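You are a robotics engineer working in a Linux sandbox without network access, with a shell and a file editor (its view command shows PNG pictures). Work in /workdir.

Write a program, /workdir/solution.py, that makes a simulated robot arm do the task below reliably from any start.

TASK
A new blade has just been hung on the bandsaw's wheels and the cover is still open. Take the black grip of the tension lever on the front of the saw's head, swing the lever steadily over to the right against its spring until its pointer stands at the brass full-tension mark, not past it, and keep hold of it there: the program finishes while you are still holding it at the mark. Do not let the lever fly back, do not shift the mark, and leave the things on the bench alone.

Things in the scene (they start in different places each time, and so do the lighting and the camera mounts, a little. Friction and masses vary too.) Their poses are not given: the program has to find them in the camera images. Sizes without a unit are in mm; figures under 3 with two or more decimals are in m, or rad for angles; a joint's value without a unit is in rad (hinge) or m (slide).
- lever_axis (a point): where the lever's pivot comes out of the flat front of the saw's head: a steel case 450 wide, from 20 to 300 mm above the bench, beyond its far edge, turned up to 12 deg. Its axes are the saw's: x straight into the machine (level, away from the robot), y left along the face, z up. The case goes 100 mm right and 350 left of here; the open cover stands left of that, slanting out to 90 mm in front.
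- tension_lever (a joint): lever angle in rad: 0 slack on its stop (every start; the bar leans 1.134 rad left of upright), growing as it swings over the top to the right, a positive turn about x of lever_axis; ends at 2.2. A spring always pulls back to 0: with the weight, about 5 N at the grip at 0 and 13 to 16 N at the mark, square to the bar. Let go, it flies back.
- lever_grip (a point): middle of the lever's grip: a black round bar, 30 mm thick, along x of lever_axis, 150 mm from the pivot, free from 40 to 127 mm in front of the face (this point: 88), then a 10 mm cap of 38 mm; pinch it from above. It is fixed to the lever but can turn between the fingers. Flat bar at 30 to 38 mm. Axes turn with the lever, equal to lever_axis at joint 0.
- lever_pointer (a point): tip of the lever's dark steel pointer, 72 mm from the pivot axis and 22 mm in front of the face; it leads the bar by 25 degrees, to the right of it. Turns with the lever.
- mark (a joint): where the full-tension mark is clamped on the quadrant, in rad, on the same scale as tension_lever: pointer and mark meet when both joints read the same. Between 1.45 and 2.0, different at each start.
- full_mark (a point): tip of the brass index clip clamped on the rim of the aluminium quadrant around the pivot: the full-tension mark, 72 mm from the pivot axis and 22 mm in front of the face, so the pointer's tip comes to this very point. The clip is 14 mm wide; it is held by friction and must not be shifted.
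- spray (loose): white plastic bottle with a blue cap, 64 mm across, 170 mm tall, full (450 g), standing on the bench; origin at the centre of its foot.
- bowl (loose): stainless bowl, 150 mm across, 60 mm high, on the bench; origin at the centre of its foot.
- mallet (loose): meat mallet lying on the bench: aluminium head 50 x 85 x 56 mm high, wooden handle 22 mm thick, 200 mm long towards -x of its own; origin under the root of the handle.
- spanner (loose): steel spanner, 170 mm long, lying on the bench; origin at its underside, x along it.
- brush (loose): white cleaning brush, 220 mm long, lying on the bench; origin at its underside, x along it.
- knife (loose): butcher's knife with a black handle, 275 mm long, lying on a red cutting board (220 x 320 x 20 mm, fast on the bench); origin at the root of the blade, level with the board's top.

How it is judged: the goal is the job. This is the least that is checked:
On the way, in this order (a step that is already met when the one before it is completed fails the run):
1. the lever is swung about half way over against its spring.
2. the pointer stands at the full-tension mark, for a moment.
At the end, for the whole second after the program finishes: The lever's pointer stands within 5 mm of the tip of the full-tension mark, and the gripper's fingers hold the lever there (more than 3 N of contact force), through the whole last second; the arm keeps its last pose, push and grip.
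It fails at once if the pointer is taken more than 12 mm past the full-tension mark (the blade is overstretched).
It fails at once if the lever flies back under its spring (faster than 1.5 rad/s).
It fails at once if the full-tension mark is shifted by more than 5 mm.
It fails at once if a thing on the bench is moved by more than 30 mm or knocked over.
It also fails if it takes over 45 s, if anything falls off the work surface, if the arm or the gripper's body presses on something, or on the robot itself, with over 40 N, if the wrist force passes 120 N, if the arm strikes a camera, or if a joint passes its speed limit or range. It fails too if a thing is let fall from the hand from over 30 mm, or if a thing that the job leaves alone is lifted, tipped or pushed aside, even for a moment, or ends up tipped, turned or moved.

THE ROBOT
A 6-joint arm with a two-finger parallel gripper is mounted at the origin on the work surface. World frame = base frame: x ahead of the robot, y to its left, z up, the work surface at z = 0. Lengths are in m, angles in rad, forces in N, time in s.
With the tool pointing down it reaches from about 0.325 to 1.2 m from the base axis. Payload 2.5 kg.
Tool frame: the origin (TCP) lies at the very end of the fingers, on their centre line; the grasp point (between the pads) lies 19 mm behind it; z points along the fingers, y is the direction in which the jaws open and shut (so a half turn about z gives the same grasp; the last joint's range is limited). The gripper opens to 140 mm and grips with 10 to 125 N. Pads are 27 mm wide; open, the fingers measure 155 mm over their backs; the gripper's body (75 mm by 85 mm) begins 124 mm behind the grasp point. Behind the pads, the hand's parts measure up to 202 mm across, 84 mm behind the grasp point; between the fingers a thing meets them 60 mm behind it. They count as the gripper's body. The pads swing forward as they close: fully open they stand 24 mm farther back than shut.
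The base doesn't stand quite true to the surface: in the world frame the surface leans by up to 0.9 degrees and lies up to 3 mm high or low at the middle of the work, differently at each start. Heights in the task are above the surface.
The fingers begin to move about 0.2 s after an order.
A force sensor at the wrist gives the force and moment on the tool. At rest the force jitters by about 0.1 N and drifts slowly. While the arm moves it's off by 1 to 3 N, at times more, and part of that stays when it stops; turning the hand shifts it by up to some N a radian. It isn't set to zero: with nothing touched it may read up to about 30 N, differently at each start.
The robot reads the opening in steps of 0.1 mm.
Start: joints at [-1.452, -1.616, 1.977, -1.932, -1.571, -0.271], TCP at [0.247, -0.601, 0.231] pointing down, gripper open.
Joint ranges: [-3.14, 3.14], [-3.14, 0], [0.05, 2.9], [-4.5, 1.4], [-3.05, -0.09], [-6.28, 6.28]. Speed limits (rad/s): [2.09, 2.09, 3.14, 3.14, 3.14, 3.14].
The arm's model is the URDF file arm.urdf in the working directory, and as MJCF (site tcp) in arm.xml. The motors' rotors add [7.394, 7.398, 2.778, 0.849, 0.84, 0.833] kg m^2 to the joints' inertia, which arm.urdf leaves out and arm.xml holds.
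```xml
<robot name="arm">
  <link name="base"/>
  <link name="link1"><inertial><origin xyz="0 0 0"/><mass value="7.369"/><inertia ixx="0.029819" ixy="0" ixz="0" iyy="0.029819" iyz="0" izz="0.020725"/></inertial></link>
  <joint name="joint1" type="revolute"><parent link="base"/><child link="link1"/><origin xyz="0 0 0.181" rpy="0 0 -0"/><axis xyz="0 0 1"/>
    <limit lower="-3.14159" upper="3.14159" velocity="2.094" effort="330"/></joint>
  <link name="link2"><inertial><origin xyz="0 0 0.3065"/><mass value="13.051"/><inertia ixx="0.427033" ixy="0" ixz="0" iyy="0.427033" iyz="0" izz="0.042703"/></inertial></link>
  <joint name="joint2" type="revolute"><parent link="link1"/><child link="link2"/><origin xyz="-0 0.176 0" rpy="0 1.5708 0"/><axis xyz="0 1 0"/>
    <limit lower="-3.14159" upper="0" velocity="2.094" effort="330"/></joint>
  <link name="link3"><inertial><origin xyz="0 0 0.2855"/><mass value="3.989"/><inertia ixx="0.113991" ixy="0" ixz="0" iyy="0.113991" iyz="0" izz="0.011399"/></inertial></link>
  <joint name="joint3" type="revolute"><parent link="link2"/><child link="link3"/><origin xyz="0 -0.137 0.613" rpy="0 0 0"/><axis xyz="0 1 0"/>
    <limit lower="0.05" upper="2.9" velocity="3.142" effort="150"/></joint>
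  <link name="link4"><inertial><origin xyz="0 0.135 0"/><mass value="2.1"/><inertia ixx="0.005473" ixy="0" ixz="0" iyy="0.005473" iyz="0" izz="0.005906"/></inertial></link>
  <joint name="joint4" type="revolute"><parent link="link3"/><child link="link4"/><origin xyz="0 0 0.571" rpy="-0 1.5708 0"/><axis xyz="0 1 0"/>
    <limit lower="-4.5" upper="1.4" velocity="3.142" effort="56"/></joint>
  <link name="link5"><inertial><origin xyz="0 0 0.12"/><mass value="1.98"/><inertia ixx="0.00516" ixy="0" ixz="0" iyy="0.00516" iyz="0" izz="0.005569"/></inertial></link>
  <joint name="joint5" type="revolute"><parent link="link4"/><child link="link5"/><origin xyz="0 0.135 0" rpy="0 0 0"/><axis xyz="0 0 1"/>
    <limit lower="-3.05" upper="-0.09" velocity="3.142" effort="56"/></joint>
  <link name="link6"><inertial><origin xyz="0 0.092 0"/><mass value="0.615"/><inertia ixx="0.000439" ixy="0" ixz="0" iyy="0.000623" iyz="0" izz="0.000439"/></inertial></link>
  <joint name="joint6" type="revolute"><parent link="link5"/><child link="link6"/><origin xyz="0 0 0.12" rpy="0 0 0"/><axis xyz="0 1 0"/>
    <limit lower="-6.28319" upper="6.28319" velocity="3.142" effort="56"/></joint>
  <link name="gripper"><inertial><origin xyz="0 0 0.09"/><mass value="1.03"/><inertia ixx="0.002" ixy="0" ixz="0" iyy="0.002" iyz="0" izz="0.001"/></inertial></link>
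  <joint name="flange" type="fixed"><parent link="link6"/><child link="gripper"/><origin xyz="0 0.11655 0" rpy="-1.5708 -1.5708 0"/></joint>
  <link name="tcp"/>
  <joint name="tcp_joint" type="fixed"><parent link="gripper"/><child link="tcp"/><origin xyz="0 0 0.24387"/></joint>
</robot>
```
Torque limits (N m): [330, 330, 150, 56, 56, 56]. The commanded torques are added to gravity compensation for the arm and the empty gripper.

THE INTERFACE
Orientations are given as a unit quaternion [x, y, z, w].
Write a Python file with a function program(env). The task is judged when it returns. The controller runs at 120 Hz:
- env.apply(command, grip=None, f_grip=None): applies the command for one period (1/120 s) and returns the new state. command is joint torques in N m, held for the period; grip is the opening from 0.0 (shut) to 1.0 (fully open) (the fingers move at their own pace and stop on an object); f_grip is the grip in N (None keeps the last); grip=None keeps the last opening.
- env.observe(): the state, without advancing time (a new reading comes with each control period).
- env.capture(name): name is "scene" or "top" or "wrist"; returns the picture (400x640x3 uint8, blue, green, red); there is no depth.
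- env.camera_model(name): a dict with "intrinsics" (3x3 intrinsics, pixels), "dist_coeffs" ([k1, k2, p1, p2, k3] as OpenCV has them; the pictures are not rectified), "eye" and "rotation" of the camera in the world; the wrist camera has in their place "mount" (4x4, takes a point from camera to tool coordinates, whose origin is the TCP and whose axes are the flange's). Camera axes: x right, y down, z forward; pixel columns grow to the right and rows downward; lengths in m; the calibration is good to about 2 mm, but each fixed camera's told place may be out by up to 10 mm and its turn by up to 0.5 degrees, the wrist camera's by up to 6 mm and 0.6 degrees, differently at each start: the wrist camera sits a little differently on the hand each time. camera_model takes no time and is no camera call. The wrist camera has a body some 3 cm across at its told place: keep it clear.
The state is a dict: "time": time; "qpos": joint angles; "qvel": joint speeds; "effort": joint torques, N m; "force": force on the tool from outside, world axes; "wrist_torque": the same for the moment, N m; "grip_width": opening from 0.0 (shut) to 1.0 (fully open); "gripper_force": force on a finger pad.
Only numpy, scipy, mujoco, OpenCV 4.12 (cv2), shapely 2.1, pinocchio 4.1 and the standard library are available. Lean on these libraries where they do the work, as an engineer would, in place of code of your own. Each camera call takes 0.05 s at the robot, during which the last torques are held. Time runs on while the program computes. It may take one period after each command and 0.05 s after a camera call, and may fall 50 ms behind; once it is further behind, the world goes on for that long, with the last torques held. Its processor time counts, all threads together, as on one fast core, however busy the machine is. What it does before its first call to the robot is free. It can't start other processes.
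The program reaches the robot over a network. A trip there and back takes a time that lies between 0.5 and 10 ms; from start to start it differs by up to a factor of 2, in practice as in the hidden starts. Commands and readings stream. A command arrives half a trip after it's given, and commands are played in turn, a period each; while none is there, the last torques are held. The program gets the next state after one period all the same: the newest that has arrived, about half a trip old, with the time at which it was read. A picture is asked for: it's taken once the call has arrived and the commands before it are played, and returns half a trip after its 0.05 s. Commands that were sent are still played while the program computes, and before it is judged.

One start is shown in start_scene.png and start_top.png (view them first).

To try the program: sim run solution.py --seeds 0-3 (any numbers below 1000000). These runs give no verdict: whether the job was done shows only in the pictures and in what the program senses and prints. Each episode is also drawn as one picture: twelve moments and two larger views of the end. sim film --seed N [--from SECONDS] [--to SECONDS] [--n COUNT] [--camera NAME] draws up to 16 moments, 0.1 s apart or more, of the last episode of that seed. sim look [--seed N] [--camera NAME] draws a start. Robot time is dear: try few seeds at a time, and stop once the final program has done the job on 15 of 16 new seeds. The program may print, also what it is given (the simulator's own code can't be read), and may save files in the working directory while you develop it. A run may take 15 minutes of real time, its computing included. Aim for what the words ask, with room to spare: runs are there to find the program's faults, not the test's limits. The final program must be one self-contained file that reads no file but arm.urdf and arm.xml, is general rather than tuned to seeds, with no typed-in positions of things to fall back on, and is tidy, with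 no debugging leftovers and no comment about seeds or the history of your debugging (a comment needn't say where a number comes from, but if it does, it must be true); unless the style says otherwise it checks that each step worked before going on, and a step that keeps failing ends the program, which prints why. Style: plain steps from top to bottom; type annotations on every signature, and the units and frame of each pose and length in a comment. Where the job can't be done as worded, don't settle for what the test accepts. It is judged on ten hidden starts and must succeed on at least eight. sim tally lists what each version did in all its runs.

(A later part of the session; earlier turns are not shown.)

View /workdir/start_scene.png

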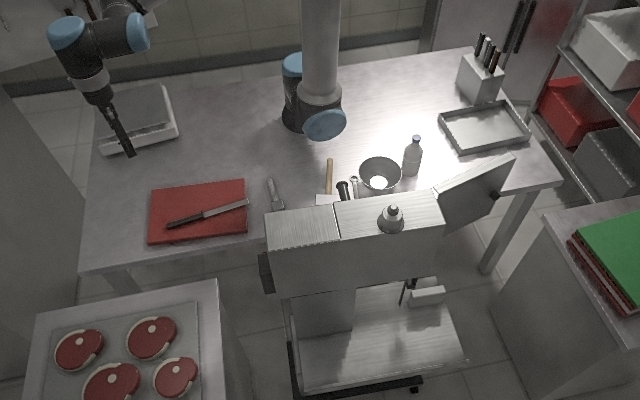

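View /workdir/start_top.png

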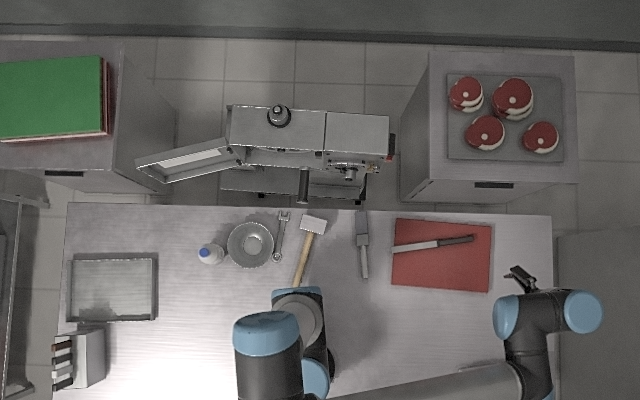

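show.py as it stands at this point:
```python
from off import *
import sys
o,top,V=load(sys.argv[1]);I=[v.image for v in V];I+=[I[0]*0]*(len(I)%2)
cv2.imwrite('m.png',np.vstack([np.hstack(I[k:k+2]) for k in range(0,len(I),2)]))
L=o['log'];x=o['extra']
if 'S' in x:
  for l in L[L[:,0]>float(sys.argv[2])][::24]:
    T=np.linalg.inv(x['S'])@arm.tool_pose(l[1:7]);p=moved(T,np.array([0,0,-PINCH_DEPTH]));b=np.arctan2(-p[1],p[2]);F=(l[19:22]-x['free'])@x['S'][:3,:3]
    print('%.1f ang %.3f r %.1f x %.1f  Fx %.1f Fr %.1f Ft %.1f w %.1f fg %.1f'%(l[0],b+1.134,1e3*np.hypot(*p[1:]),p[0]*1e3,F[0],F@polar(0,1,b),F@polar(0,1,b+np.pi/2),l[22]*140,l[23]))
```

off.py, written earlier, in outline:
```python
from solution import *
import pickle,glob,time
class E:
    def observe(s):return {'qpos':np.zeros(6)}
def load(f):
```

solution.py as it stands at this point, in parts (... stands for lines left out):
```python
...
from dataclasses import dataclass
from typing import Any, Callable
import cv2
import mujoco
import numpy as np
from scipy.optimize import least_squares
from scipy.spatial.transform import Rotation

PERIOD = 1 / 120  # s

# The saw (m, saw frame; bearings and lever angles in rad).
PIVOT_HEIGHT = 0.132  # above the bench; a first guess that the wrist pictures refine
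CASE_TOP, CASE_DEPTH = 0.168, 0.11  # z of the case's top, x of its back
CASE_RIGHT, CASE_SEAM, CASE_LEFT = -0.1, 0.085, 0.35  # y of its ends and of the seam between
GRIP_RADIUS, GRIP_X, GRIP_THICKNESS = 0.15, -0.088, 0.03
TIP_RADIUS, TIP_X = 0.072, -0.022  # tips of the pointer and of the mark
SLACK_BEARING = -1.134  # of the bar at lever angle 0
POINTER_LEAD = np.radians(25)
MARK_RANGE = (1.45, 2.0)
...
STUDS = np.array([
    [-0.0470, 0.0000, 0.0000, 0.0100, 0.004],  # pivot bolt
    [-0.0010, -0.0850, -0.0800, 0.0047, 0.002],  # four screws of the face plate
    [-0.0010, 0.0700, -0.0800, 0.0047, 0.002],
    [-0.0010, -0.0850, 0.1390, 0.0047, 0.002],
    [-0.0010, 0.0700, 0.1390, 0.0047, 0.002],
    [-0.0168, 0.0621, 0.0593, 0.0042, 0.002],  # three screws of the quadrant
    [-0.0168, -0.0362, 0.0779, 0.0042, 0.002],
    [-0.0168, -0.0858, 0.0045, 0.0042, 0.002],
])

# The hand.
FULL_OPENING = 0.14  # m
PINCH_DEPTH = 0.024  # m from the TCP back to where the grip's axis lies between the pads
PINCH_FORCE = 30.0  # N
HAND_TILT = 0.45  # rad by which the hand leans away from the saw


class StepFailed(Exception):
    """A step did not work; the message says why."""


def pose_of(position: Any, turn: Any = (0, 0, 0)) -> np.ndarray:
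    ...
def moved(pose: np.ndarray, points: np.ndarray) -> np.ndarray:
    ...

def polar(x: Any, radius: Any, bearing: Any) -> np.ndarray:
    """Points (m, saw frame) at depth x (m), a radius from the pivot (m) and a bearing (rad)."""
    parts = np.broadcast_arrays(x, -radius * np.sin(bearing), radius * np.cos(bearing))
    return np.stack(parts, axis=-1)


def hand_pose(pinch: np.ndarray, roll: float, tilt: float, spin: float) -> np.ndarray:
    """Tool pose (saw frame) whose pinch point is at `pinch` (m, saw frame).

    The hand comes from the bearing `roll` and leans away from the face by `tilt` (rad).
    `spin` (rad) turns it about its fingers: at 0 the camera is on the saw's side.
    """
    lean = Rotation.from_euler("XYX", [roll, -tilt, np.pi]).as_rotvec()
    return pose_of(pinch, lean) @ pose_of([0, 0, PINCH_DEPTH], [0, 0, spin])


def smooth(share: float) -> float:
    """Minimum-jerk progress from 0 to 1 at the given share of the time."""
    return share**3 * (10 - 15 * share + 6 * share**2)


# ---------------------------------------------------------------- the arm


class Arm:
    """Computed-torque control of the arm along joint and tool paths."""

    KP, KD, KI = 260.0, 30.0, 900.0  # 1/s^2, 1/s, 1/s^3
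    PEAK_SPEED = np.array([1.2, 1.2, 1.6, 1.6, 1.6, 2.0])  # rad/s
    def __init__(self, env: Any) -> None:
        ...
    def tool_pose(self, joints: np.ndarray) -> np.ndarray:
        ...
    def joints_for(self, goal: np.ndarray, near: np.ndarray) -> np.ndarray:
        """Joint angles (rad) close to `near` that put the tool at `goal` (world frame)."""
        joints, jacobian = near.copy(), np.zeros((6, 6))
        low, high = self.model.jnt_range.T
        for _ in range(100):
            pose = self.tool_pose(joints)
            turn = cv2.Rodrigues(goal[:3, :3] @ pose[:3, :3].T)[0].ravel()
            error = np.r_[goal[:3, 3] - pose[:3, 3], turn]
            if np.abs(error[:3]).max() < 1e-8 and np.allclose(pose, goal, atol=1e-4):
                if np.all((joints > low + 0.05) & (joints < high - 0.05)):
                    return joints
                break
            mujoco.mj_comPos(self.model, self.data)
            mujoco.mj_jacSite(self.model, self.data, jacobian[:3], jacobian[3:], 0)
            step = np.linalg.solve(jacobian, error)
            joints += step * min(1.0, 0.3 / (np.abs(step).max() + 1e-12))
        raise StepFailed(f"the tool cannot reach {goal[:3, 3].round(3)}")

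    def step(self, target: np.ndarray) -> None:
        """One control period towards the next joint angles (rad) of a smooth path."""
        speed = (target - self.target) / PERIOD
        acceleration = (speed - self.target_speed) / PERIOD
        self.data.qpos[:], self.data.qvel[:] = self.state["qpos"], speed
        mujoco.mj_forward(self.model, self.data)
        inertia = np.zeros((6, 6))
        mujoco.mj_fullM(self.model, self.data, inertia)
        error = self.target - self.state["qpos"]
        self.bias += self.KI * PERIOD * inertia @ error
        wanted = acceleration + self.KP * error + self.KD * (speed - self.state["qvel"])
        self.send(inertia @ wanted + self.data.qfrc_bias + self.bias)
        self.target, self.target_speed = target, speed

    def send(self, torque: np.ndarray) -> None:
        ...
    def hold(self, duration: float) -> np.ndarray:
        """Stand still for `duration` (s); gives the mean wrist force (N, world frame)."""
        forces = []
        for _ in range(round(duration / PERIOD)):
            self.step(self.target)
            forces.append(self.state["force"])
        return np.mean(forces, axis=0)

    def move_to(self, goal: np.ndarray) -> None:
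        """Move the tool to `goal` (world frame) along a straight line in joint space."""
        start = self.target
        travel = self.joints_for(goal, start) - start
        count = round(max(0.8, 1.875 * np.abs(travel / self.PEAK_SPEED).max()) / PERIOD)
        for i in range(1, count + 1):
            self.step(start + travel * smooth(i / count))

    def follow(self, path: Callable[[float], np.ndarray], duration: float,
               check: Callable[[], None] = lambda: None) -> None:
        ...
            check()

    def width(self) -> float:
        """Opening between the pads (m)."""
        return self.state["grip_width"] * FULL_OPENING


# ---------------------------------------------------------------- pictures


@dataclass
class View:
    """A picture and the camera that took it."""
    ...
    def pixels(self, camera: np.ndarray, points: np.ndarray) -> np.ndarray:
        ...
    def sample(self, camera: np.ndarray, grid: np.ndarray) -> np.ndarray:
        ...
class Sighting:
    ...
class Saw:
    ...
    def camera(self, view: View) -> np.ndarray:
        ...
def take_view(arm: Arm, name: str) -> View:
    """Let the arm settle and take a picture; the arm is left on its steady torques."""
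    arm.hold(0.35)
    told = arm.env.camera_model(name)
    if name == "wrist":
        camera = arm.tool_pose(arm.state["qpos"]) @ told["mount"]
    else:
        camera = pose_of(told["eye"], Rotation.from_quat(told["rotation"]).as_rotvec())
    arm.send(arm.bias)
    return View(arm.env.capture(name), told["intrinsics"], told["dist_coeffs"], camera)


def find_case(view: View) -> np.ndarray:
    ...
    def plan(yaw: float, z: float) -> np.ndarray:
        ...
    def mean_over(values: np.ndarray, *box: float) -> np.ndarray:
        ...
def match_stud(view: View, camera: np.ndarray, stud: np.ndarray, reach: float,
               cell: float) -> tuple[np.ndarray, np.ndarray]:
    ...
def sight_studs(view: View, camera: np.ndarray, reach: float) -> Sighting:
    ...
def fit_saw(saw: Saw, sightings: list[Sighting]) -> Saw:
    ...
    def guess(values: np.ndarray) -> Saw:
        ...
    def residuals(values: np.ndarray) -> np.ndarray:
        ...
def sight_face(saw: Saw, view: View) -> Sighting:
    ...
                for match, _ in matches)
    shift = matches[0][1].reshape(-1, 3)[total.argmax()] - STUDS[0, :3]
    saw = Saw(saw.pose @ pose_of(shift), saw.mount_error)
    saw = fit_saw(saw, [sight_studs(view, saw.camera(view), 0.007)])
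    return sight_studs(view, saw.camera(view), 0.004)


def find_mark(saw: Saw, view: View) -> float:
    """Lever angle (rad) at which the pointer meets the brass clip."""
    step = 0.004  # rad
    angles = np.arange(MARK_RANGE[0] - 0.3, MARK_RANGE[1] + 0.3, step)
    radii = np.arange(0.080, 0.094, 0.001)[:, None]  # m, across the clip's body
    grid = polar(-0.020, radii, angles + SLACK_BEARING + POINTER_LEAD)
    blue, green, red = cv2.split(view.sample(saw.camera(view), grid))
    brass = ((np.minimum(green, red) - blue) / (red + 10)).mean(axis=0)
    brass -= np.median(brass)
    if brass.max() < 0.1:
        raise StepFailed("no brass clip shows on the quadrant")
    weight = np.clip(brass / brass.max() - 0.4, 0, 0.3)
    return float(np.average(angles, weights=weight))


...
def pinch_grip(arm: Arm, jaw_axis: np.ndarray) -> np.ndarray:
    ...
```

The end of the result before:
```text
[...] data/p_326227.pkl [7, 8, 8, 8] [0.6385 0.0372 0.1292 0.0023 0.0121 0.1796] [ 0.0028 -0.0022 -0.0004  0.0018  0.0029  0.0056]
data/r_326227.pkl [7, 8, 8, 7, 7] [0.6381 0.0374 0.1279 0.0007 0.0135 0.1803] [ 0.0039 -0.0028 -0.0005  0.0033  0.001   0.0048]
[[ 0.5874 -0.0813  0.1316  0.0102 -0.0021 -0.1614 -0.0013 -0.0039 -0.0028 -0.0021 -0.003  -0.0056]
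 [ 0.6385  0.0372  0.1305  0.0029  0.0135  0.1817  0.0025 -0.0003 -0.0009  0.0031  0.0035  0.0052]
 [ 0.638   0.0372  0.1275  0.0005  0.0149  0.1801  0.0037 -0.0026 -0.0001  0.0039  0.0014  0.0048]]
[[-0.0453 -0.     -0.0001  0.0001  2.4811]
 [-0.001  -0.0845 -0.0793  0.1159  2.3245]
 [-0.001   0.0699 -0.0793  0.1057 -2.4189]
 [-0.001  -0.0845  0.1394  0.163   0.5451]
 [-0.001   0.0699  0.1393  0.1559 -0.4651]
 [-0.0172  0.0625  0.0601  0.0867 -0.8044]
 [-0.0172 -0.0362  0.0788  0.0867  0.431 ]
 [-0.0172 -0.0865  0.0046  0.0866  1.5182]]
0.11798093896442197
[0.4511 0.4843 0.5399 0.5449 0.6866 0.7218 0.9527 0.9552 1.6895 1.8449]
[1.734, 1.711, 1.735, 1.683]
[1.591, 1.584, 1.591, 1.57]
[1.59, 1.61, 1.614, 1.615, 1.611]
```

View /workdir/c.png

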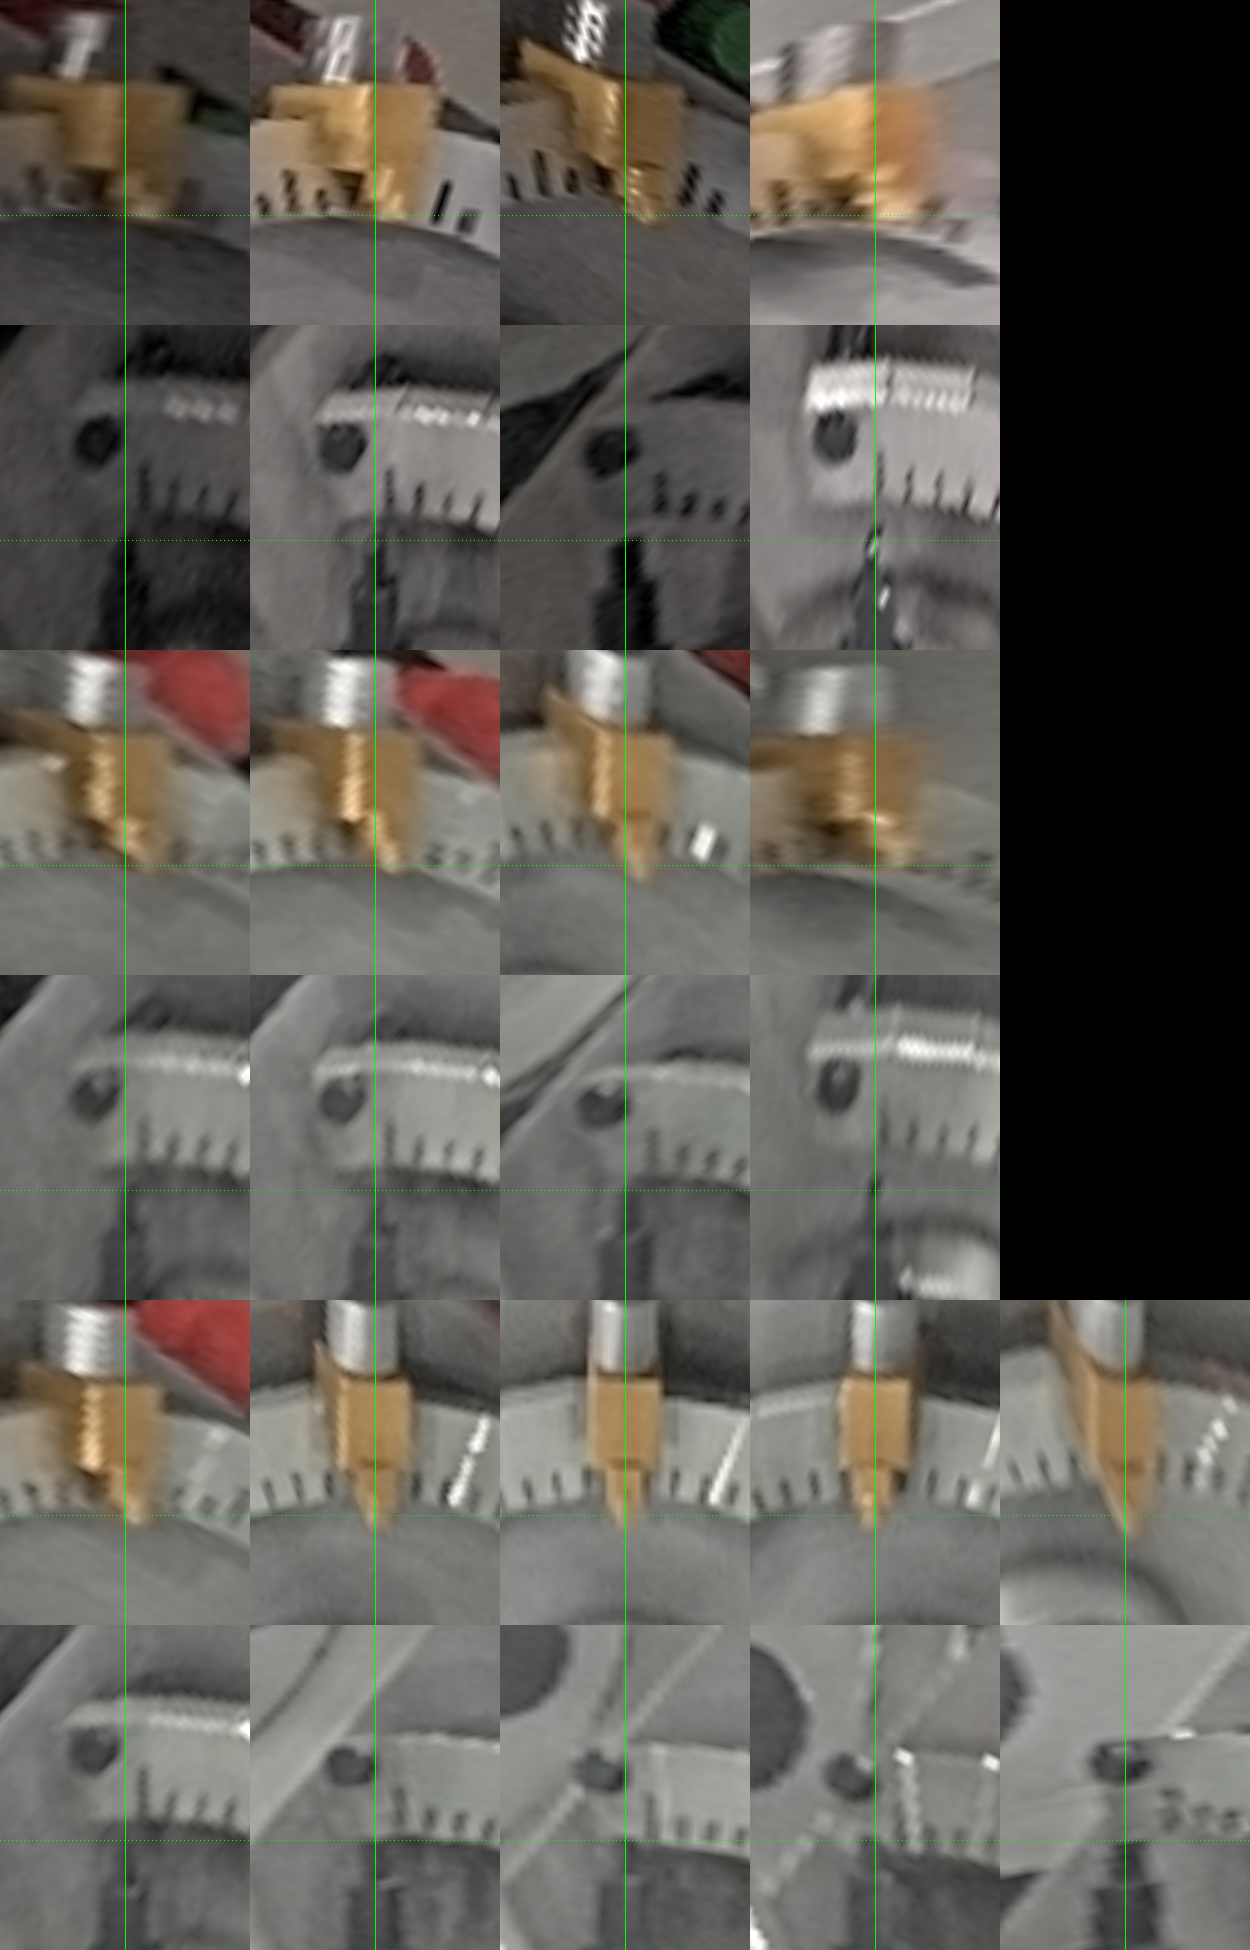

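```bash
cd /workdir; python3 - <<'E'
s=open('solution.py').read()
a=s.index('    [-0.0470');b=s.index('])\n\n# The hand')
s=s[:a]+'''    [-0.0455, 0.0000, 0.0000, 0.0100, 0.004],  # pivot bolt
    [-0.0010, -0.0846, -0.0794, 0.0047, 0.002],  # four screws of the face plate
    [-0.0010, 0.0700, -0.0794, 0.0047, 0.002],
    [-0.0010, -0.0846, 0.1394, 0.0047, 0.002],
    [-0.0010, 0.0700, 0.1394, 0.0047, 0.002],
    [-0.0172, 0.0625, 0.0601, 0.0042, 0.002],  # three screws of the quadrant
    [-0.0172, -0.0362, 0.0788, 0.0042, 0.002],
    [-0.0172, -0.0865, 0.0046, 0.0042, 0.002],
'''+s[b:]
s=s.replace('PIVOT_HEIGHT = 0.132','PIVOT_HEIGHT = 0.13').replace('0.168, 0.11','0.17, 0.11').replace('polar(-0.020, radii','polar(-0.019, radii')
open('solution.py','w').write(s)
s=open('x1.py').read()
a=s.index("    V=[take");b=s.index("    g=polar")
s=s[:a]+'''    G=[sight_face(saw,take_view(arm,'wrist'))];saw=fit_saw(saw,G)
    b=min(find_mark(saw,G[0].view)+.03+SLACK_BEARING+POINTER_LEAD,1.15)
    go(hand_pose(polar(-.12,.17,b),b,.7,np.pi));G.append(sight_face(saw,take_view(arm,'wrist')))
    arm.opening=.08
    go(hand_pose(polar(-.15,.21,.6),.6,.7,np.pi))
    go(hand_pose(polar(-.15,.17,.5),.5,.75,0),-.7);G.append(sight_face(saw,take_view(arm,'wrist')))
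    saw=fit_saw(saw,G);print(vec(saw.pose),vec(saw.mount_error))
    marks=[find_mark(saw,g.view) for g in G];print(marks,arm.state['time'])
    mark=marks[1]
'''+s[b:]
open('x1.py','w').write(s)
E
cat solution.py x1.py rec.py > dev.py; sim run dev.py --seeds 2;python3 show.py data/r_301661.pkl 14
```

View /workdir/m.png

```text
seed 2: ran (28.38 s, 0.42 s of it while the program computed)
  peaks (forces smoothed over 0.04 s; joint_speed as a share of its limit): {'wrist_N': 69.88, 'joint_speed': 0.63}
  printed:
    [ 0.5869 -0.0816  0.1288  0.0116 -0.0001 -0.163 ] [-0.0013 -0.0051 -0.002  -0.0005 -0.0025 -0.0032]
    [1.7484978301134404, 1.7784624133430313, 1.7665076591485744] 10.4667
    shift [0.0001 0.0005 0.    ] 0.028703999999999997 31.549857258796692 16.525
    data/r_301661.pkl
seed 2 drawn, picture: /workdir/pics/film_7_2.png
1 run
14.0 ang 0.001 r 149.4 x -87.9  Fx -0.2 Fr -0.1 Ft 0.1 w 80.0 fg 0.0
14.2 ang 0.001 r 149.5 x -88.0  Fx -0.2 Fr -0.1 Ft -0.3 w 80.0 fg 0.0
14.4 ang 0.001 r 149.5 x -88.0  Fx 0.1 Fr -0.0 Ft -0.2 w 63.9 fg 0.0
14.6 ang 0.002 r 149.8 x -88.0  Fx -4.6 Fr 8.7 Ft -0.2 w 28.7 fg 31.6
14.8 ang 0.001 r 149.9 x -88.0  Fx -2.9 Fr 1.9 Ft 1.4 w 28.7 fg 31.4
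15.0 ang 0.001 r 149.9 x -88.0  Fx -4.0 Fr 1.8 Ft 2.3 w 28.7 fg 31.5
15.2 ang 0.001 r 149.9 x -88.0  Fx -3.4 Fr 1.4 Ft 2.3 w 28.7 fg 31.5
15.4 ang 0.000 r 149.9 x -88.0  Fx -3.9 Fr 1.6 Ft 3.3 w 28.7 fg 31.5
15.6 ang 0.000 r 150.0 x -88.0  Fx -4.7 Fr 1.5 Ft 3.3 w 28.7 fg 31.5
15.8 ang 0.000 r 149.9 x -88.0  Fx -4.5 Fr 1.4 Ft 2.8 w 28.7 fg 31.5
16.0 ang 0.000 r 149.9 x -88.0  Fx -4.6 Fr 1.5 Ft 3.2 w 28.7 fg 31.6
16.2 ang -0.000 r 149.9 x -88.1  Fx -4.3 Fr 1.1 Ft 3.6 w 28.7 fg 31.6
16.4 ang -0.000 r 149.9 x -88.0  Fx -4.4 Fr 0.7 Ft 3.2 w 28.7 fg 31.5
16.6 ang 0.000 r 149.9 x -88.0  Fx -4.5 Fr 0.9 Ft 3.2 w 28.7 fg 31.5
16.8 ang 0.002 r 150.0 x -88.0  Fx -0.3 Fr -0.7 Ft -0.4 w 28.7 fg 31.0
17.0 ang 0.008 r 150.0 x -88.1  Fx 5.4 Fr -2.7 Ft -5.7 w 28.7 fg 30.4
17.2 ang 0.029 r 150.1 x -88.2  Fx 10.8 Fr -5.0 Ft -11.0 w 28.7 fg 29.9
17.4 ang 0.066 r 150.2 x -88.2  Fx 11.2 Fr -4.3 Ft -11.5 w 28.7 fg 30.1
17.6 ang 0.121 r 150.5 x -88.3  Fx 11.5 Fr -3.4 Ft -11.2 w 28.6 fg 30.0
17.8 ang 0.191 r 150.8 x -88.3  Fx 8.7 Fr -1.8 Ft -11.3 w 28.6 fg 29.9
18.0 ang 0.274 r 151.3 x -88.2  Fx 7.2 Fr 0.2 Ft -11.1 w 28.6 fg 29.8
18.2 ang 0.371 r 151.9 x -88.2  Fx 5.4 Fr 4.0 Ft -12.5 w 28.6 fg 29.7
18.4 ang 0.480 r 152.6 x -88.2  Fx -1.1 Fr 11.0 Ft -13.3 w 28.6 fg 29.7
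18.6 ang 0.598 r 153.5 x -88.1  Fx -11.3 Fr 21.2 Ft -14.0 w 28.6 fg 30.2
18.8 ang 0.725 r 154.6 x -87.9  Fx -25.5 Fr 36.7 Ft -15.7 w 28.6 fg 31.2
19.0 ang 0.859 r 155.9 x -87.7  Fx -37.9 Fr 49.9 Ft -17.1 w 28.6 fg 32.1
19.2 ang 1.018 r 156.0 x -86.0  Fx -36.1 Fr 55.8 Ft -18.5 w 28.6 fg 32.9
19.4 ang 1.168 r 155.4 x -85.1  Fx -26.2 Fr 54.1 Ft -19.2 w 28.6 fg 33.6
19.6 ang 1.293 r 154.4 x -85.1  Fx -16.0 Fr 53.2 Ft -18.8 w 28.6 fg 34.3
19.8 ang 1.398 r 153.5 x -85.2  Fx -6.1 Fr 50.3 Ft -19.7 w 28.6 fg 34.6
20.0 ang 1.492 r 152.8 x -85.3  Fx 2.2 Fr 47.8 Ft -19.0 w 28.6 fg 34.8
20.2 ang 1.573 r 152.1 x -85.5  Fx 10.8 Fr 43.5 Ft -20.6 w 28.6 fg 34.9
20.4 ang 1.640 r 151.5 x -85.6  Fx 17.8 Fr 41.0 Ft -20.3 w 28.6 fg 35.0
20.6 ang 1.693 r 151.1 x -85.7  Fx 25.1 Fr 36.4 Ft -21.3 w 28.6 fg 34.8
20.8 ang 1.732 r 150.9 x -85.9  Fx 30.7 Fr 33.5 Ft -21.0 w 28.6 fg 34.6
21.0 ang 1.757 r 150.7 x -86.1  Fx 36.1 Fr 31.9 Ft -21.4 w 28.6 fg 34.4
21.2 ang 1.769 r 150.7 x -86.2  Fx 38.9 Fr 31.7 Ft -21.9 w 28.6 fg 34.3
21.4 ang 1.774 r 150.7 x -86.3  Fx 43.7 Fr 29.9 Ft -20.7 w 28.6 fg 34.0
21.6 ang 1.775 r 150.7 x -86.4  Fx 48.1 Fr 27.3 Ft -20.7 w 28.6 fg 33.6
21.8 ang 1.775 r 150.7 x -86.5  Fx 51.5 Fr 26.2 Ft -20.5 w 28.6 fg 33.4
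22.1 ang 1.780 r 150.6 x -86.7  Fx 57.3 Fr 22.5 Ft -18.1 w 28.6 fg 32.9
22.3 ang 1.781 r 150.5 x -86.8  Fx 61.3 Fr 21.9 Ft -15.2 w 28.6 fg 32.7
22.5 ang 1.784 r 150.2 x -87.5  Fx 61.9 Fr 21.5 Ft -13.4 w 28.6 fg 32.9
22.7 ang 1.782 r 149.5 x -88.6  Fx 58.1 Fr 21.2 Ft -12.7 w 28.6 fg 33.6
22.9 ang 1.778 r 148.8 x -89.5  Fx 55.5 Fr 21.4 Ft -11.7 w 28.6 fg 34.3
23.1 ang 1.775 r 148.0 x -90.2  Fx 52.4 Fr 20.0 Ft -11.5 w 28.6 fg 35.1
23.3 ang 1.773 r 147.4 x -90.6  Fx 50.5 Fr 17.2 Ft -10.9 w 28.6 fg 35.5
23.5 ang 1.772 r 147.0 x -90.8  Fx 47.7 Fr 14.4 Ft -11.1 w 28.6 fg 35.8
23.7 ang 1.774 r 146.8 x -90.9  Fx 45.7 Fr 10.2 Ft -10.4 w 28.6 fg 35.7
23.9 ang 1.776 r 146.9 x -90.9  Fx 42.7 Fr 7.9 Ft -10.2 w 28.6 fg 35.6
24.1 ang 1.776 r 147.0 x -90.9  Fx 40.6 Fr 2.4 Ft -10.3 w 28.6 fg 35.1
24.3 ang 1.777 r 147.0 x -90.8  Fx 38.1 Fr 0.1 Ft -10.4 w 28.6 fg 35.1
24.5 ang 1.776 r 147.0 x -90.8  Fx 36.7 Fr -2.2 Ft -10.5 w 28.6 fg 34.9
24.7 ang 1.768 r 147.0 x -90.8  Fx 29.6 Fr -1.0 Ft -16.5 w 28.6 fg 35.3
24.9 ang 1.765 r 147.8 x -90.7  Fx 20.3 Fr 2.7 Ft -19.4 w 28.6 fg 35.2
25.1 ang 1.778 r 149.5 x -90.5  Fx 6.7 Fr 11.6 Ft -20.6 w 28.6 fg 35.0
25.3 ang 1.790 r 151.5 x -90.3  Fx -10.4 Fr 23.3 Ft -21.7 w 28.6 fg 35.0
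25.5 ang 1.794 r 151.2 x -90.1  Fx -13.7 Fr 19.8 Ft -21.9 w 28.6 fg 35.2
25.7 ang 1.793 r 149.7 x -90.0  Fx -17.7 Fr 18.1 Ft -21.9 w 28.6 fg 36.8
25.9 ang 1.790 r 148.7 x -90.0  Fx -20.6 Fr 15.6 Ft -21.7 w 28.6 fg 37.9
26.1 ang 1.787 r 148.3 x -89.9  Fx -25.2 Fr 14.8 Ft -21.8 w 28.6 fg 38.5
26.3 ang 1.786 r 148.3 x -89.9  Fx -27.9 Fr 14.3 Ft -21.6 w 28.6 fg 38.6
26.5 ang 1.785 r 148.3 x -89.8  Fx -30.5 Fr 12.1 Ft -21.2 w 28.6 fg 38.6
26.8 ang 1.785 r 148.3 x -89.8  Fx -28.6 Fr 11.8 Ft -20.7 w 28.6 fg 38.4
27.0 ang 1.785 r 148.3 x -89.8  Fx -35.7 Fr 11.3 Ft -20.9 w 28.6 fg 38.7
```

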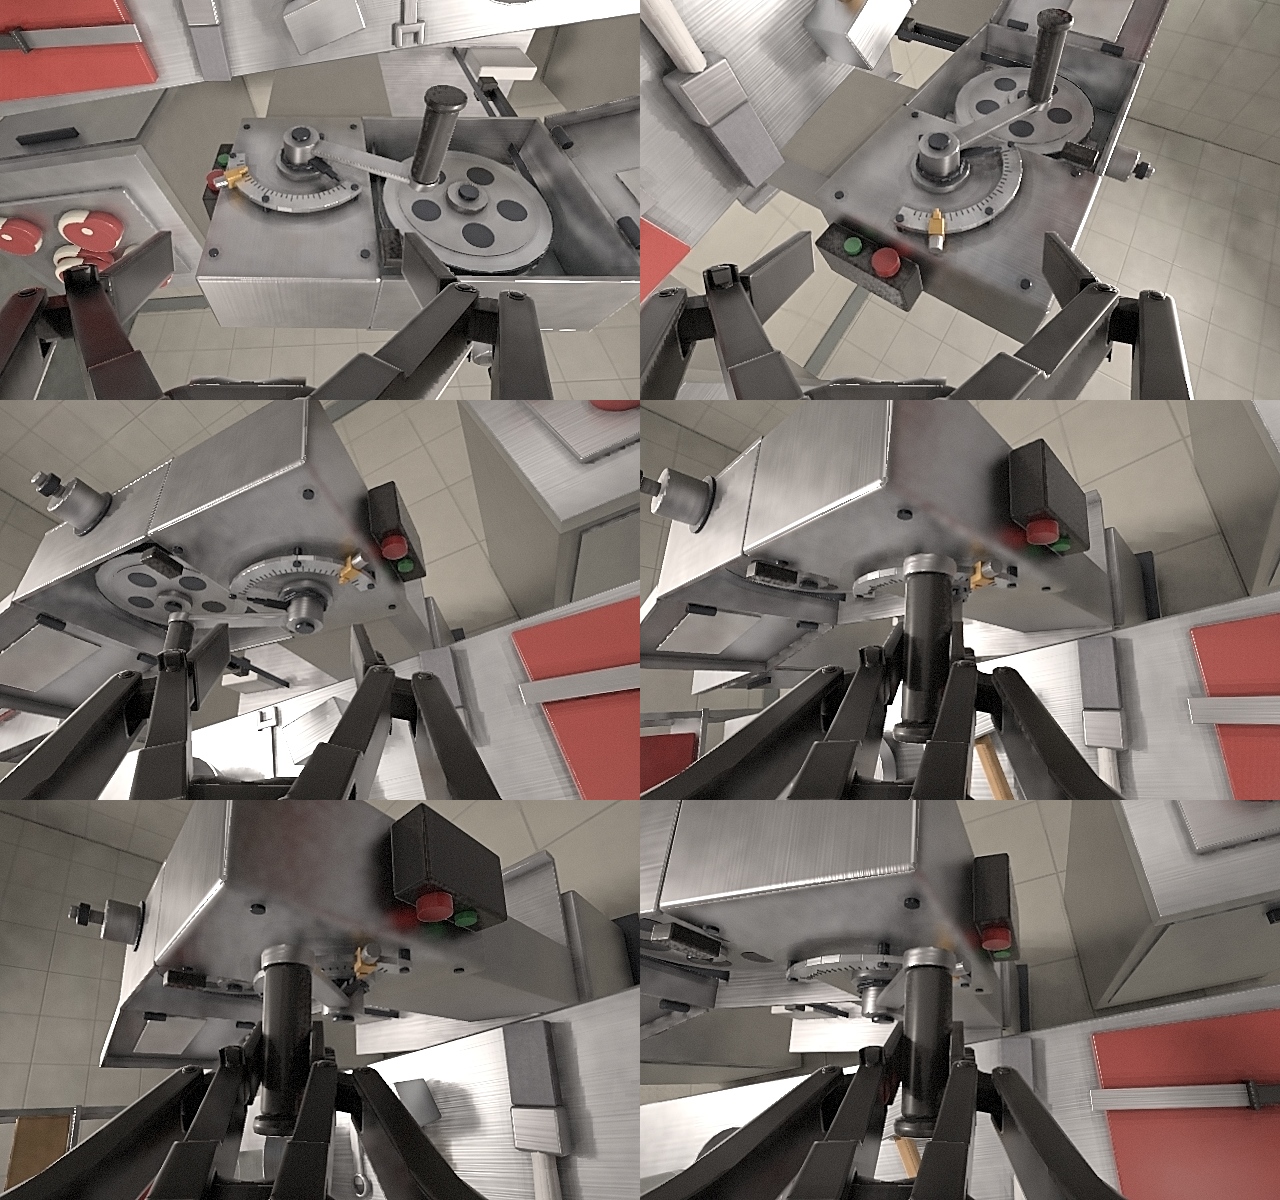

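```bash
cd /workdir; python3 - <<'E'
from off import *
o,top,V=load('data/r_301661.pkl');s=Saw(*o['extra']['saw']);m=o['extra']['mark'];R=[]
for v in V[3:5]:
    c=s.camera(v);b=m+SLACK_BEARING+POINTER_LEAD;p=v.pixels(c,polar(-.022,.072,b)).astype(int)
    a=cv2.resize(v.image[p[1]-40:p[1]+40,p[0]-40:p[0]+40],None,fx=8,fy=8,interpolation=cv2.INTER_CUBIC)
    for r in (.03,.05,.06,.072,.095):cv2.circle(a,tuple(((v.pixels(c,polar(-.022,r,b))-p+40.5)*8).astype(int)),3,(0,255,0))
    R.append(a)
cv2.imwrite('z.png',np.hstack(R))
E
```

View /workdir/z.png

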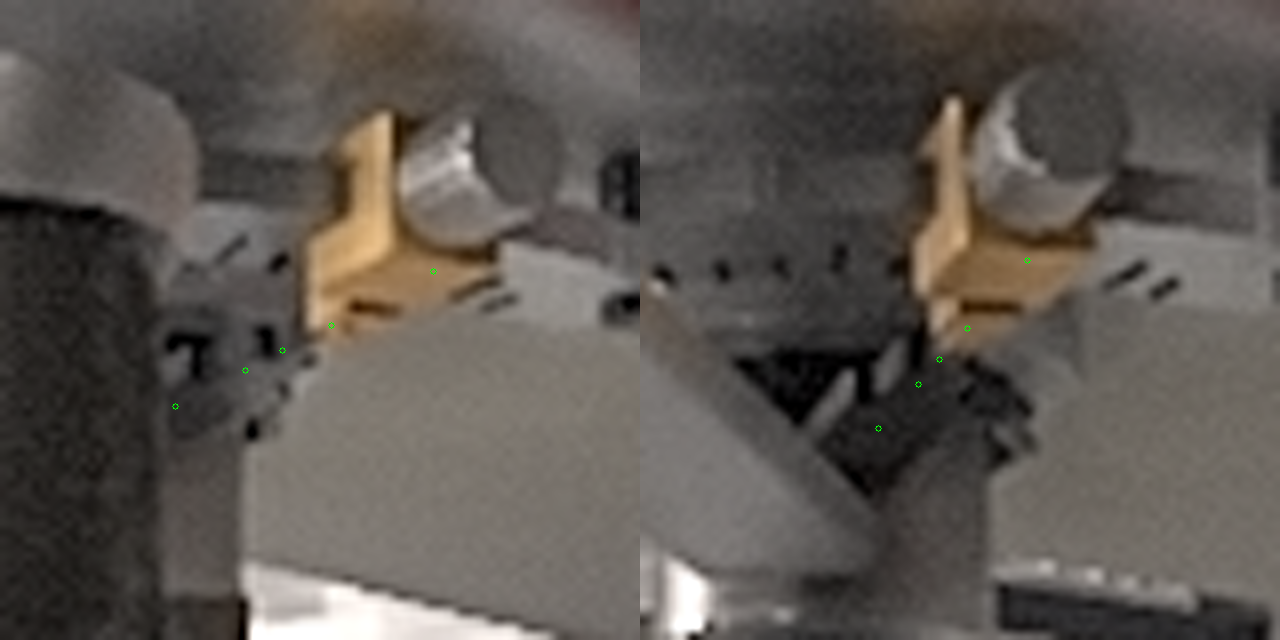

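```bash
cd /workdir; python3 - <<'E'
s=open('solution.py').read()
def rep(a,b):
    global s
    assert s.count(a)==1,a
    s=s.replace(a,b)
s=s[:s.index('def find_mark')]
rep('''PINCH_DEPTH = 0.024  # m from the TCP back to where the grip's axis lies between the pads
PINCH_FORCE = 30.0  # N
HAND_TILT = 0.45  # rad by which the hand leans away from the saw
''','''READY_OPENING = 0.08  # m, on the way down over the grip
PINCH_DEPTH = 0.034  # m from the TCP back to the grip's axis; it rolls 0.01 towards the tips
PINCH_FORCE = 25.0  # N
HAND_TILT = 0.5  # rad by which the hand leans away from the saw, so that its camera sees the face
GIVE_RATE = 0.0012  # m/s per N at which the hand gives way to a force that does no work
FORCE_FILTER = 0.08  # share of each new force reading in the smoothed force
''')
rep('''def hand_pose(pinch: np.ndarray, roll: float, tilt: float, spin: float) -> np.ndarray:''','''def hand_pose(pinch: np.ndarray, roll: float, tilt: float) -> np.ndarray:''')
rep('''    The hand comes from the bearing `roll` and leans away from the face by `tilt` (rad).
    `spin` (rad) turns it about its fingers: at 0 the camera is on the saw's side.
''','''    The hand comes from the bearing `roll` and leans away from the face by `tilt` (rad),
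    with its jaws square to the pivot axis and its camera on the side away from the saw.
''')
rep('''    lean = Rotation.from_euler("XYX", [roll, -tilt, np.pi]).as_rotvec()
    return pose_of(pinch, lean) @ pose_of([0, 0, PINCH_DEPTH], [0, 0, spin])''','''    lean = Rotation.from_euler("XYZ", [roll, np.pi - tilt, 0]).as_rotvec()
    return pose_of(pinch, lean) @ pose_of([0, 0, PINCH_DEPTH])''')
a=s.index('def moved');b=s.index('def polar');s=s[:a]+s[b:]
a=s.index('def smooth');b=s.index('# ------------')
s=s[:a]+'''def progress(duration: float) -> np.ndarray:
    """Minimum-jerk progress up to 1, one value for each period of `duration` (s)."""
    share = np.linspace(0, 1, round(duration / PERIOD) + 1)[1:]
    return share**3 * (10 - 15 * share + 6 * share**2)


'''+s[b:]
rep('turn = cv2.Rodrigues(goal[:3, :3] @ pose[:3, :3].T)[0].ravel()','turn = Rotation.from_matrix(goal[:3, :3] @ pose[:3, :3].T).as_rotvec()')
rep('if np.abs(error[:3]).max() < 1e-8 and np.allclose(pose, goal, atol=1e-4):','if np.abs(error).max() < 1e-8:')
rep('acceleration = (speed - self.target_speed) / PERIOD','acceleration = np.clip((speed - self.target_speed) / PERIOD, -10, 10)')
a=s.index('    def move_to');b=s.index('    def width')
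s=s[:a]+'''    def step_to(self, goal: np.ndarray) -> None:
        """One control period towards the next tool pose (world frame) of a smooth path."""
        self.step(self.joints_for(goal, self.target))

    def move_to(self, goal: np.ndarray, near: np.ndarray | None = None) -> None:
        """Move in joint space to a tool pose (world frame), ending near the joints `near` (rad)."""
        start = self.target
        travel = self.joints_for(goal, start if near is None else near) - start
        for share in progress(max(1.0, 1.875 * np.abs(travel / self.PEAK_SPEED).max())):
            self.step(start + travel * share)
        if np.abs(self.target - self.state["qpos"]).max() > 0.02:
            raise StepFailed(f"the arm did not arrive at {goal[:3, 3].round(3)}")

'''+s[b:]
rep('''    arm.hold(0.35)
''','''    arm.hold(0.4)
''')
s+='''def dial_colours(saw: Saw, view: View, x: float, radii: np.ndarray,
                 angles: np.ndarray) -> np.ndarray:
    """Colours at depth x (m, saw frame): a row for each radius (m), a column for each lever
    angle (rad), taken where the pointer points at that angle."""
    grid = polar(x, radii[:, None], angles + SLACK_BEARING + POINTER_LEAD)
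    return view.sample(saw.camera(view), grid)


def find_mark(saw: Saw, view: View) -> float:
    """Lever angle (rad) at which the pointer meets the brass clip.

    Exact only when seen from about the clip's own bearing, where its flanks and their
    reflections in the quadrant are hidden.
    """
    angles = np.arange(MARK_RANGE[0] - 0.3, MARK_RANGE[1] + 0.3, 0.004)
    blue, green, red = cv2.split(dial_colours(saw, view, -0.019, np.arange(80, 94) / 1000, angles))
    brass = ((np.minimum(green, red) - blue) / (red + 10)).mean(axis=0)
    brass -= np.median(brass)
    if brass.max() < 0.1:
        raise StepFailed("no brass clip shows on the quadrant")
    return float(np.average(angles, weights=np.clip(brass / brass.max() - 0.4, 0, 0.3)))


# ---------------------------------------------------------------- the steps


def look_at_face(arm: Arm, saw: Saw, bearing: float, radius: float, tilt: float) -> Sighting:
    """Sight the face from a bearing (rad), the hand at `radius` (m) and leaning by `tilt` (rad)."""
    for aside in (0.0, -0.12, -0.24):
        pinch = polar(-0.13, radius, bearing + aside)
        facing = np.array([np.arctan2(saw.pose[1, 3], saw.pose[0, 3]) - 0.5,
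                           -2.1, 2.3, -1.9, -1.3, 2.5])  # rad: elbow up, camera towards the base
        arm.move_to(saw.pose @ hand_pose(pinch, bearing + aside, tilt), facing)
        try:
            return sight_face(saw, take_view(arm, "wrist"))
        except StepFailed as failure:
            reason = failure
    raise StepFailed(f"three looks at the saw's face failed: {reason}")


class Lever:
    """The lever as the hand works it."""

    def __init__(self, arm: Arm, saw: Saw, mark: float) -> None:
        self.arm = arm
        self.axis = saw.pose.copy()  # saw frame in the world frame
        self.mark = mark  # rad
        self.angle = 0.0  # rad
        self.give = np.zeros(3)  # m: hand off the grip's middle, saw frame rolled with the hand
        self.free_force = np.zeros(3)  # N, world frame: the sensor with nothing touched
        self.force = np.zeros(3)  # N, saw frame: smoothed force of the lever on the hand

    def hand(self, lift: float = 0.0) -> np.ndarray:
        """Tool pose (world frame) at the lever's angle, or `lift` (m) above that.

        The hand stands upright at the slack end and parallel to the pointer at the mark,
        where its camera sees pointer and mark beside the fingers.
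        """
        roll = self.angle / self.mark * (self.mark + SLACK_BEARING + POINTER_LEAD)
        offset = Rotation.from_rotvec([roll, 0, 0]).apply(self.give + [0, 0, lift])
        grip = polar(GRIP_X, GRIP_RADIUS, SLACK_BEARING + self.angle)
        return self.axis @ hand_pose(grip + offset, roll, HAND_TILT)

    def step(self, force_limit: float, lift: float = 0.0) -> None:
        """One period towards the hand's pose; fails above `force_limit` (N) at the wrist."""
        self.arm.step_to(self.hand(lift))
        reading = (self.arm.state["force"] - self.free_force) @ self.axis[:3, :3]
        self.force += FORCE_FILTER * (reading - self.force)
        if np.linalg.norm(self.force) > force_limit:
            raise StepFailed(f"the hand meets {np.linalg.norm(self.force):.0f} N "
                             f"at lever angle {self.angle:.2f}")

    def is_held(self) -> bool:
        """Whether the fingers press on something as thick as the grip."""
        return abs(self.arm.width() - GRIP_THICKNESS) < 0.005 and self.arm.state["gripper_force"] > 8

    def take(self) -> None:
        """Come down over the grip and pinch it, letting the hand centre itself on it."""
        hover = 0.12  # m
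        self.arm.opening = READY_OPENING
        self.arm.move_to(self.hand(hover))
        self.free_force = self.arm.hold(0.3)
        for share in progress(1.6):
            self.step(15, hover * (1 - share))
        self.arm.hold(0.2)
        self.free_force = self.arm.hold(0.2)
        self.arm.opening = 0.0
        for _ in progress(1.5):
            self.axis[:3, 3] += self.axis[:3, 1] * self.force[1] * GIVE_RATE * PERIOD
            self.step(40)
        if not self.is_held():
            raise StepFailed(f"the fingers closed to {self.arm.width() * 1000:.0f} mm, not on the grip")

    def swing_to(self, angle: float, duration: float) -> None:
        """Swing steadily to a lever angle (rad) in `duration` (s).

        The grip rolls on the pad that pushes it, so the hand gives way in the plane of the
        pads; their place across that plane alone sets the lever's angle.
        """
        start = self.angle
        for share in np.r_[progress(duration), np.ones(round(0.3 / PERIOD))]:
            self.angle = start + (angle - start) * share
            radial = self.force @ polar(0, 1, SLACK_BEARING + self.angle)
            strain = np.array([self.force[0], 0, radial])
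            self.give += (strain - np.clip(strain, -1.5, 1.5)) * GIVE_RATE * PERIOD
            self.step(45)
            if not self.is_held() or np.abs(self.give).max() > 0.022:
                raise StepFailed(f"the grip slips in the fingers at lever angle {self.angle:.2f}")
'''
open('solution.py','w').write(s)
E
cat > x1.py <<'E'

def program(env):
    np.set_printoptions(precision=4,suppress=True,linewidth=170)
    vec=lambda T:np.r_[T[:3,3],Rotation.from_matrix(T[:3,:3]).as_rotvec()]
    arm=Arm(env)
    saw=Saw(find_case(take_view(arm,'top')),np.eye(4))
    arm.move_to(pose_of([0,0,.15])@arm.tool_pose(arm.target))
    G=[look_at_face(arm,saw,0,.22,.6)];saw=fit_saw(saw,G)
    b=find_mark(saw,G[0].view)+SLACK_BEARING+POINTER_LEAD
    G.append(look_at_face(arm,saw,b,.17,.7))
    G.append(look_at_face(arm,saw,-.25,.22,.5))
    saw=fit_saw(saw,G);print(vec(saw.pose),vec(saw.mount_error))
    marks=[find_mark(saw,g.view) for g in G];print(marks,arm.state['time'])
    mark=marks[1];L=Lever(arm,saw,mark);L.take();print(L.axis[:3,3]-saw.pose[:3,3],arm.state['time'])
    env.extra.update(saw=(saw.pose,saw.mount_error),S=L.axis,free=L.free_force,mark=mark)
    L.swing_to(mark-.06,5);take_view(arm,'wrist');print(L.give)
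    L.swing_to(mark,1);take_view(arm,'wrist');print(L.give);arm.hold(.3)
E
cat > clear.py <<'E'
from off import *
import itertools
q0=np.array([-1.452, -1.616, 1.977, -1.932, -1.571, -0.271])
def dbox(P,lo,hi):return np.linalg.norm(np.maximum(0,np.maximum(np.array(lo)-P,P-np.array(hi))),axis=1).min()
def pts(w):return np.array([[x,y*k,z] for y in(-1,1) for x,k,z in[(s*.014,w/2+.008,-.0) for s in(-1,1)]+[(s*.014,w/2+.012,-.06) for s in(-1,1)]+[(s*.02,.101,-.103) for s in(-1,1)]+[(s*.038,.043,z) for s in(-1,1) for z in(-.143,-.24)]]+[[.087,.035,-.21],[.087,.005,-.21]])
worst={};Q=[]
for x,y,yaw,m in itertools.product((.56,.66),(-.14,.06),(-.21,.21),(1.45,2.0)):
    S=pose_of([x,y,.13],[0,0,yaw]);b=m+SLACK_BEARING+POINTER_LEAD;f=np.array([np.arctan2(y,x)-.5,-2.1,2.3,-1.9,-1.3,2.5])
    qs=[arm.joints_for(pose_of([0,0,.15])@arm.tool_pose(q0),q0)]
    for be,r,t in((0,.22,.6),(b,.17,.7),(-.25,.22,.5)):qs.append(arm.joints_for(S@hand_pose(polar(-.13,r,be),be,t),f))
    L=Lever(arm,Saw(S,np.eye(4)),m);qs.append(arm.joints_for(L.hand(.12),qs[-1]));paths=[np.linspace(a,b,30) for a,b in zip(qs,qs[1:])]
    q=qs[-1];p=[]
    for L.angle in np.linspace(0,m,30):q=arm.joints_for(L.hand(),q);p.append(q)
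    for k,path in enumerate(paths+[p]):
        for q in path:
            Q.append(q);T=arm.tool_pose(q);W=pts(.14 if k<4 else .03)@T[:3,:3].T+T[:3,3];P=(W-S[:3,3])@S[:3,:3];lk=arm.data.xpos
            for n,d in dict(case=dbox(P,[0,-.14,-.11],[.11,.35,.17]),dial=dbox(P,[-.05,-.11,-.02],[0,.15,.11]),grip=dbox(P,[-.137,.117,.044],[0,.155,.082]),cover=dbox(P,[-.09,.35,-.11],[0,.65,.17]),z=W[:,2].min(),linkz=lk[4:,2].min(),base=np.linalg.norm(W-lk[2],axis=1).min(),cam_fore=min(np.linalg.norm(W[-1]-(lk[3]+s*(lk[4]-lk[3]))) for s in np.linspace(0,1,20))).items():worst[k,n]=min(worst.get((k,n),9),d)
for k in range(5):print(k,{n:round(float(d),3) for (j,n),d in worst.items() if j==k})
print(np.min(Q,0),np.max(Q,0))
E
python3 clear.py
```

```text
0 {'case': 0.066, 'dial': 0.078, 'grip': 0.109, 'cover': 0.274, 'z': 0.306, 'linkz': 0.523, 'base': 0.312, 'cam_fore': 0.174}
1 {'case': 0.092, 'dial': 0.043, 'grip': 0.062, 'cover': 0.274, 'z': 0.044, 'linkz': 0.218, 'base': 0.095, 'cam_fore': 0.207}
2 {'case': 0.088, 'dial': 0.04, 'grip': 0.011, 'cover': 0.207, 'z': 0.035, 'linkz': 0.218, 'base': 0.095, 'cam_fore': 0.179}
3 {'case': 0.059, 'dial': 0.05, 'grip': 0.07, 'cover': 0.136, 'z': 0.277, 'linkz': 0.498, 'base': 0.295, 'cam_fore': 0.179}
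4 {'case': 0.059, 'dial': 0.009, 'grip': 0.0, 'cover': 0.114, 'z': 0.143, 'linkz': 0.276, 'base': 0.192, 'cam_fore': 0.208}
[-1.6928 -2.6017  1.7589 -2.7432 -1.9746 -0.271 ] [ 0.2076 -1.1456  2.6792 -0.9178 -0.4273  3.4959]
```

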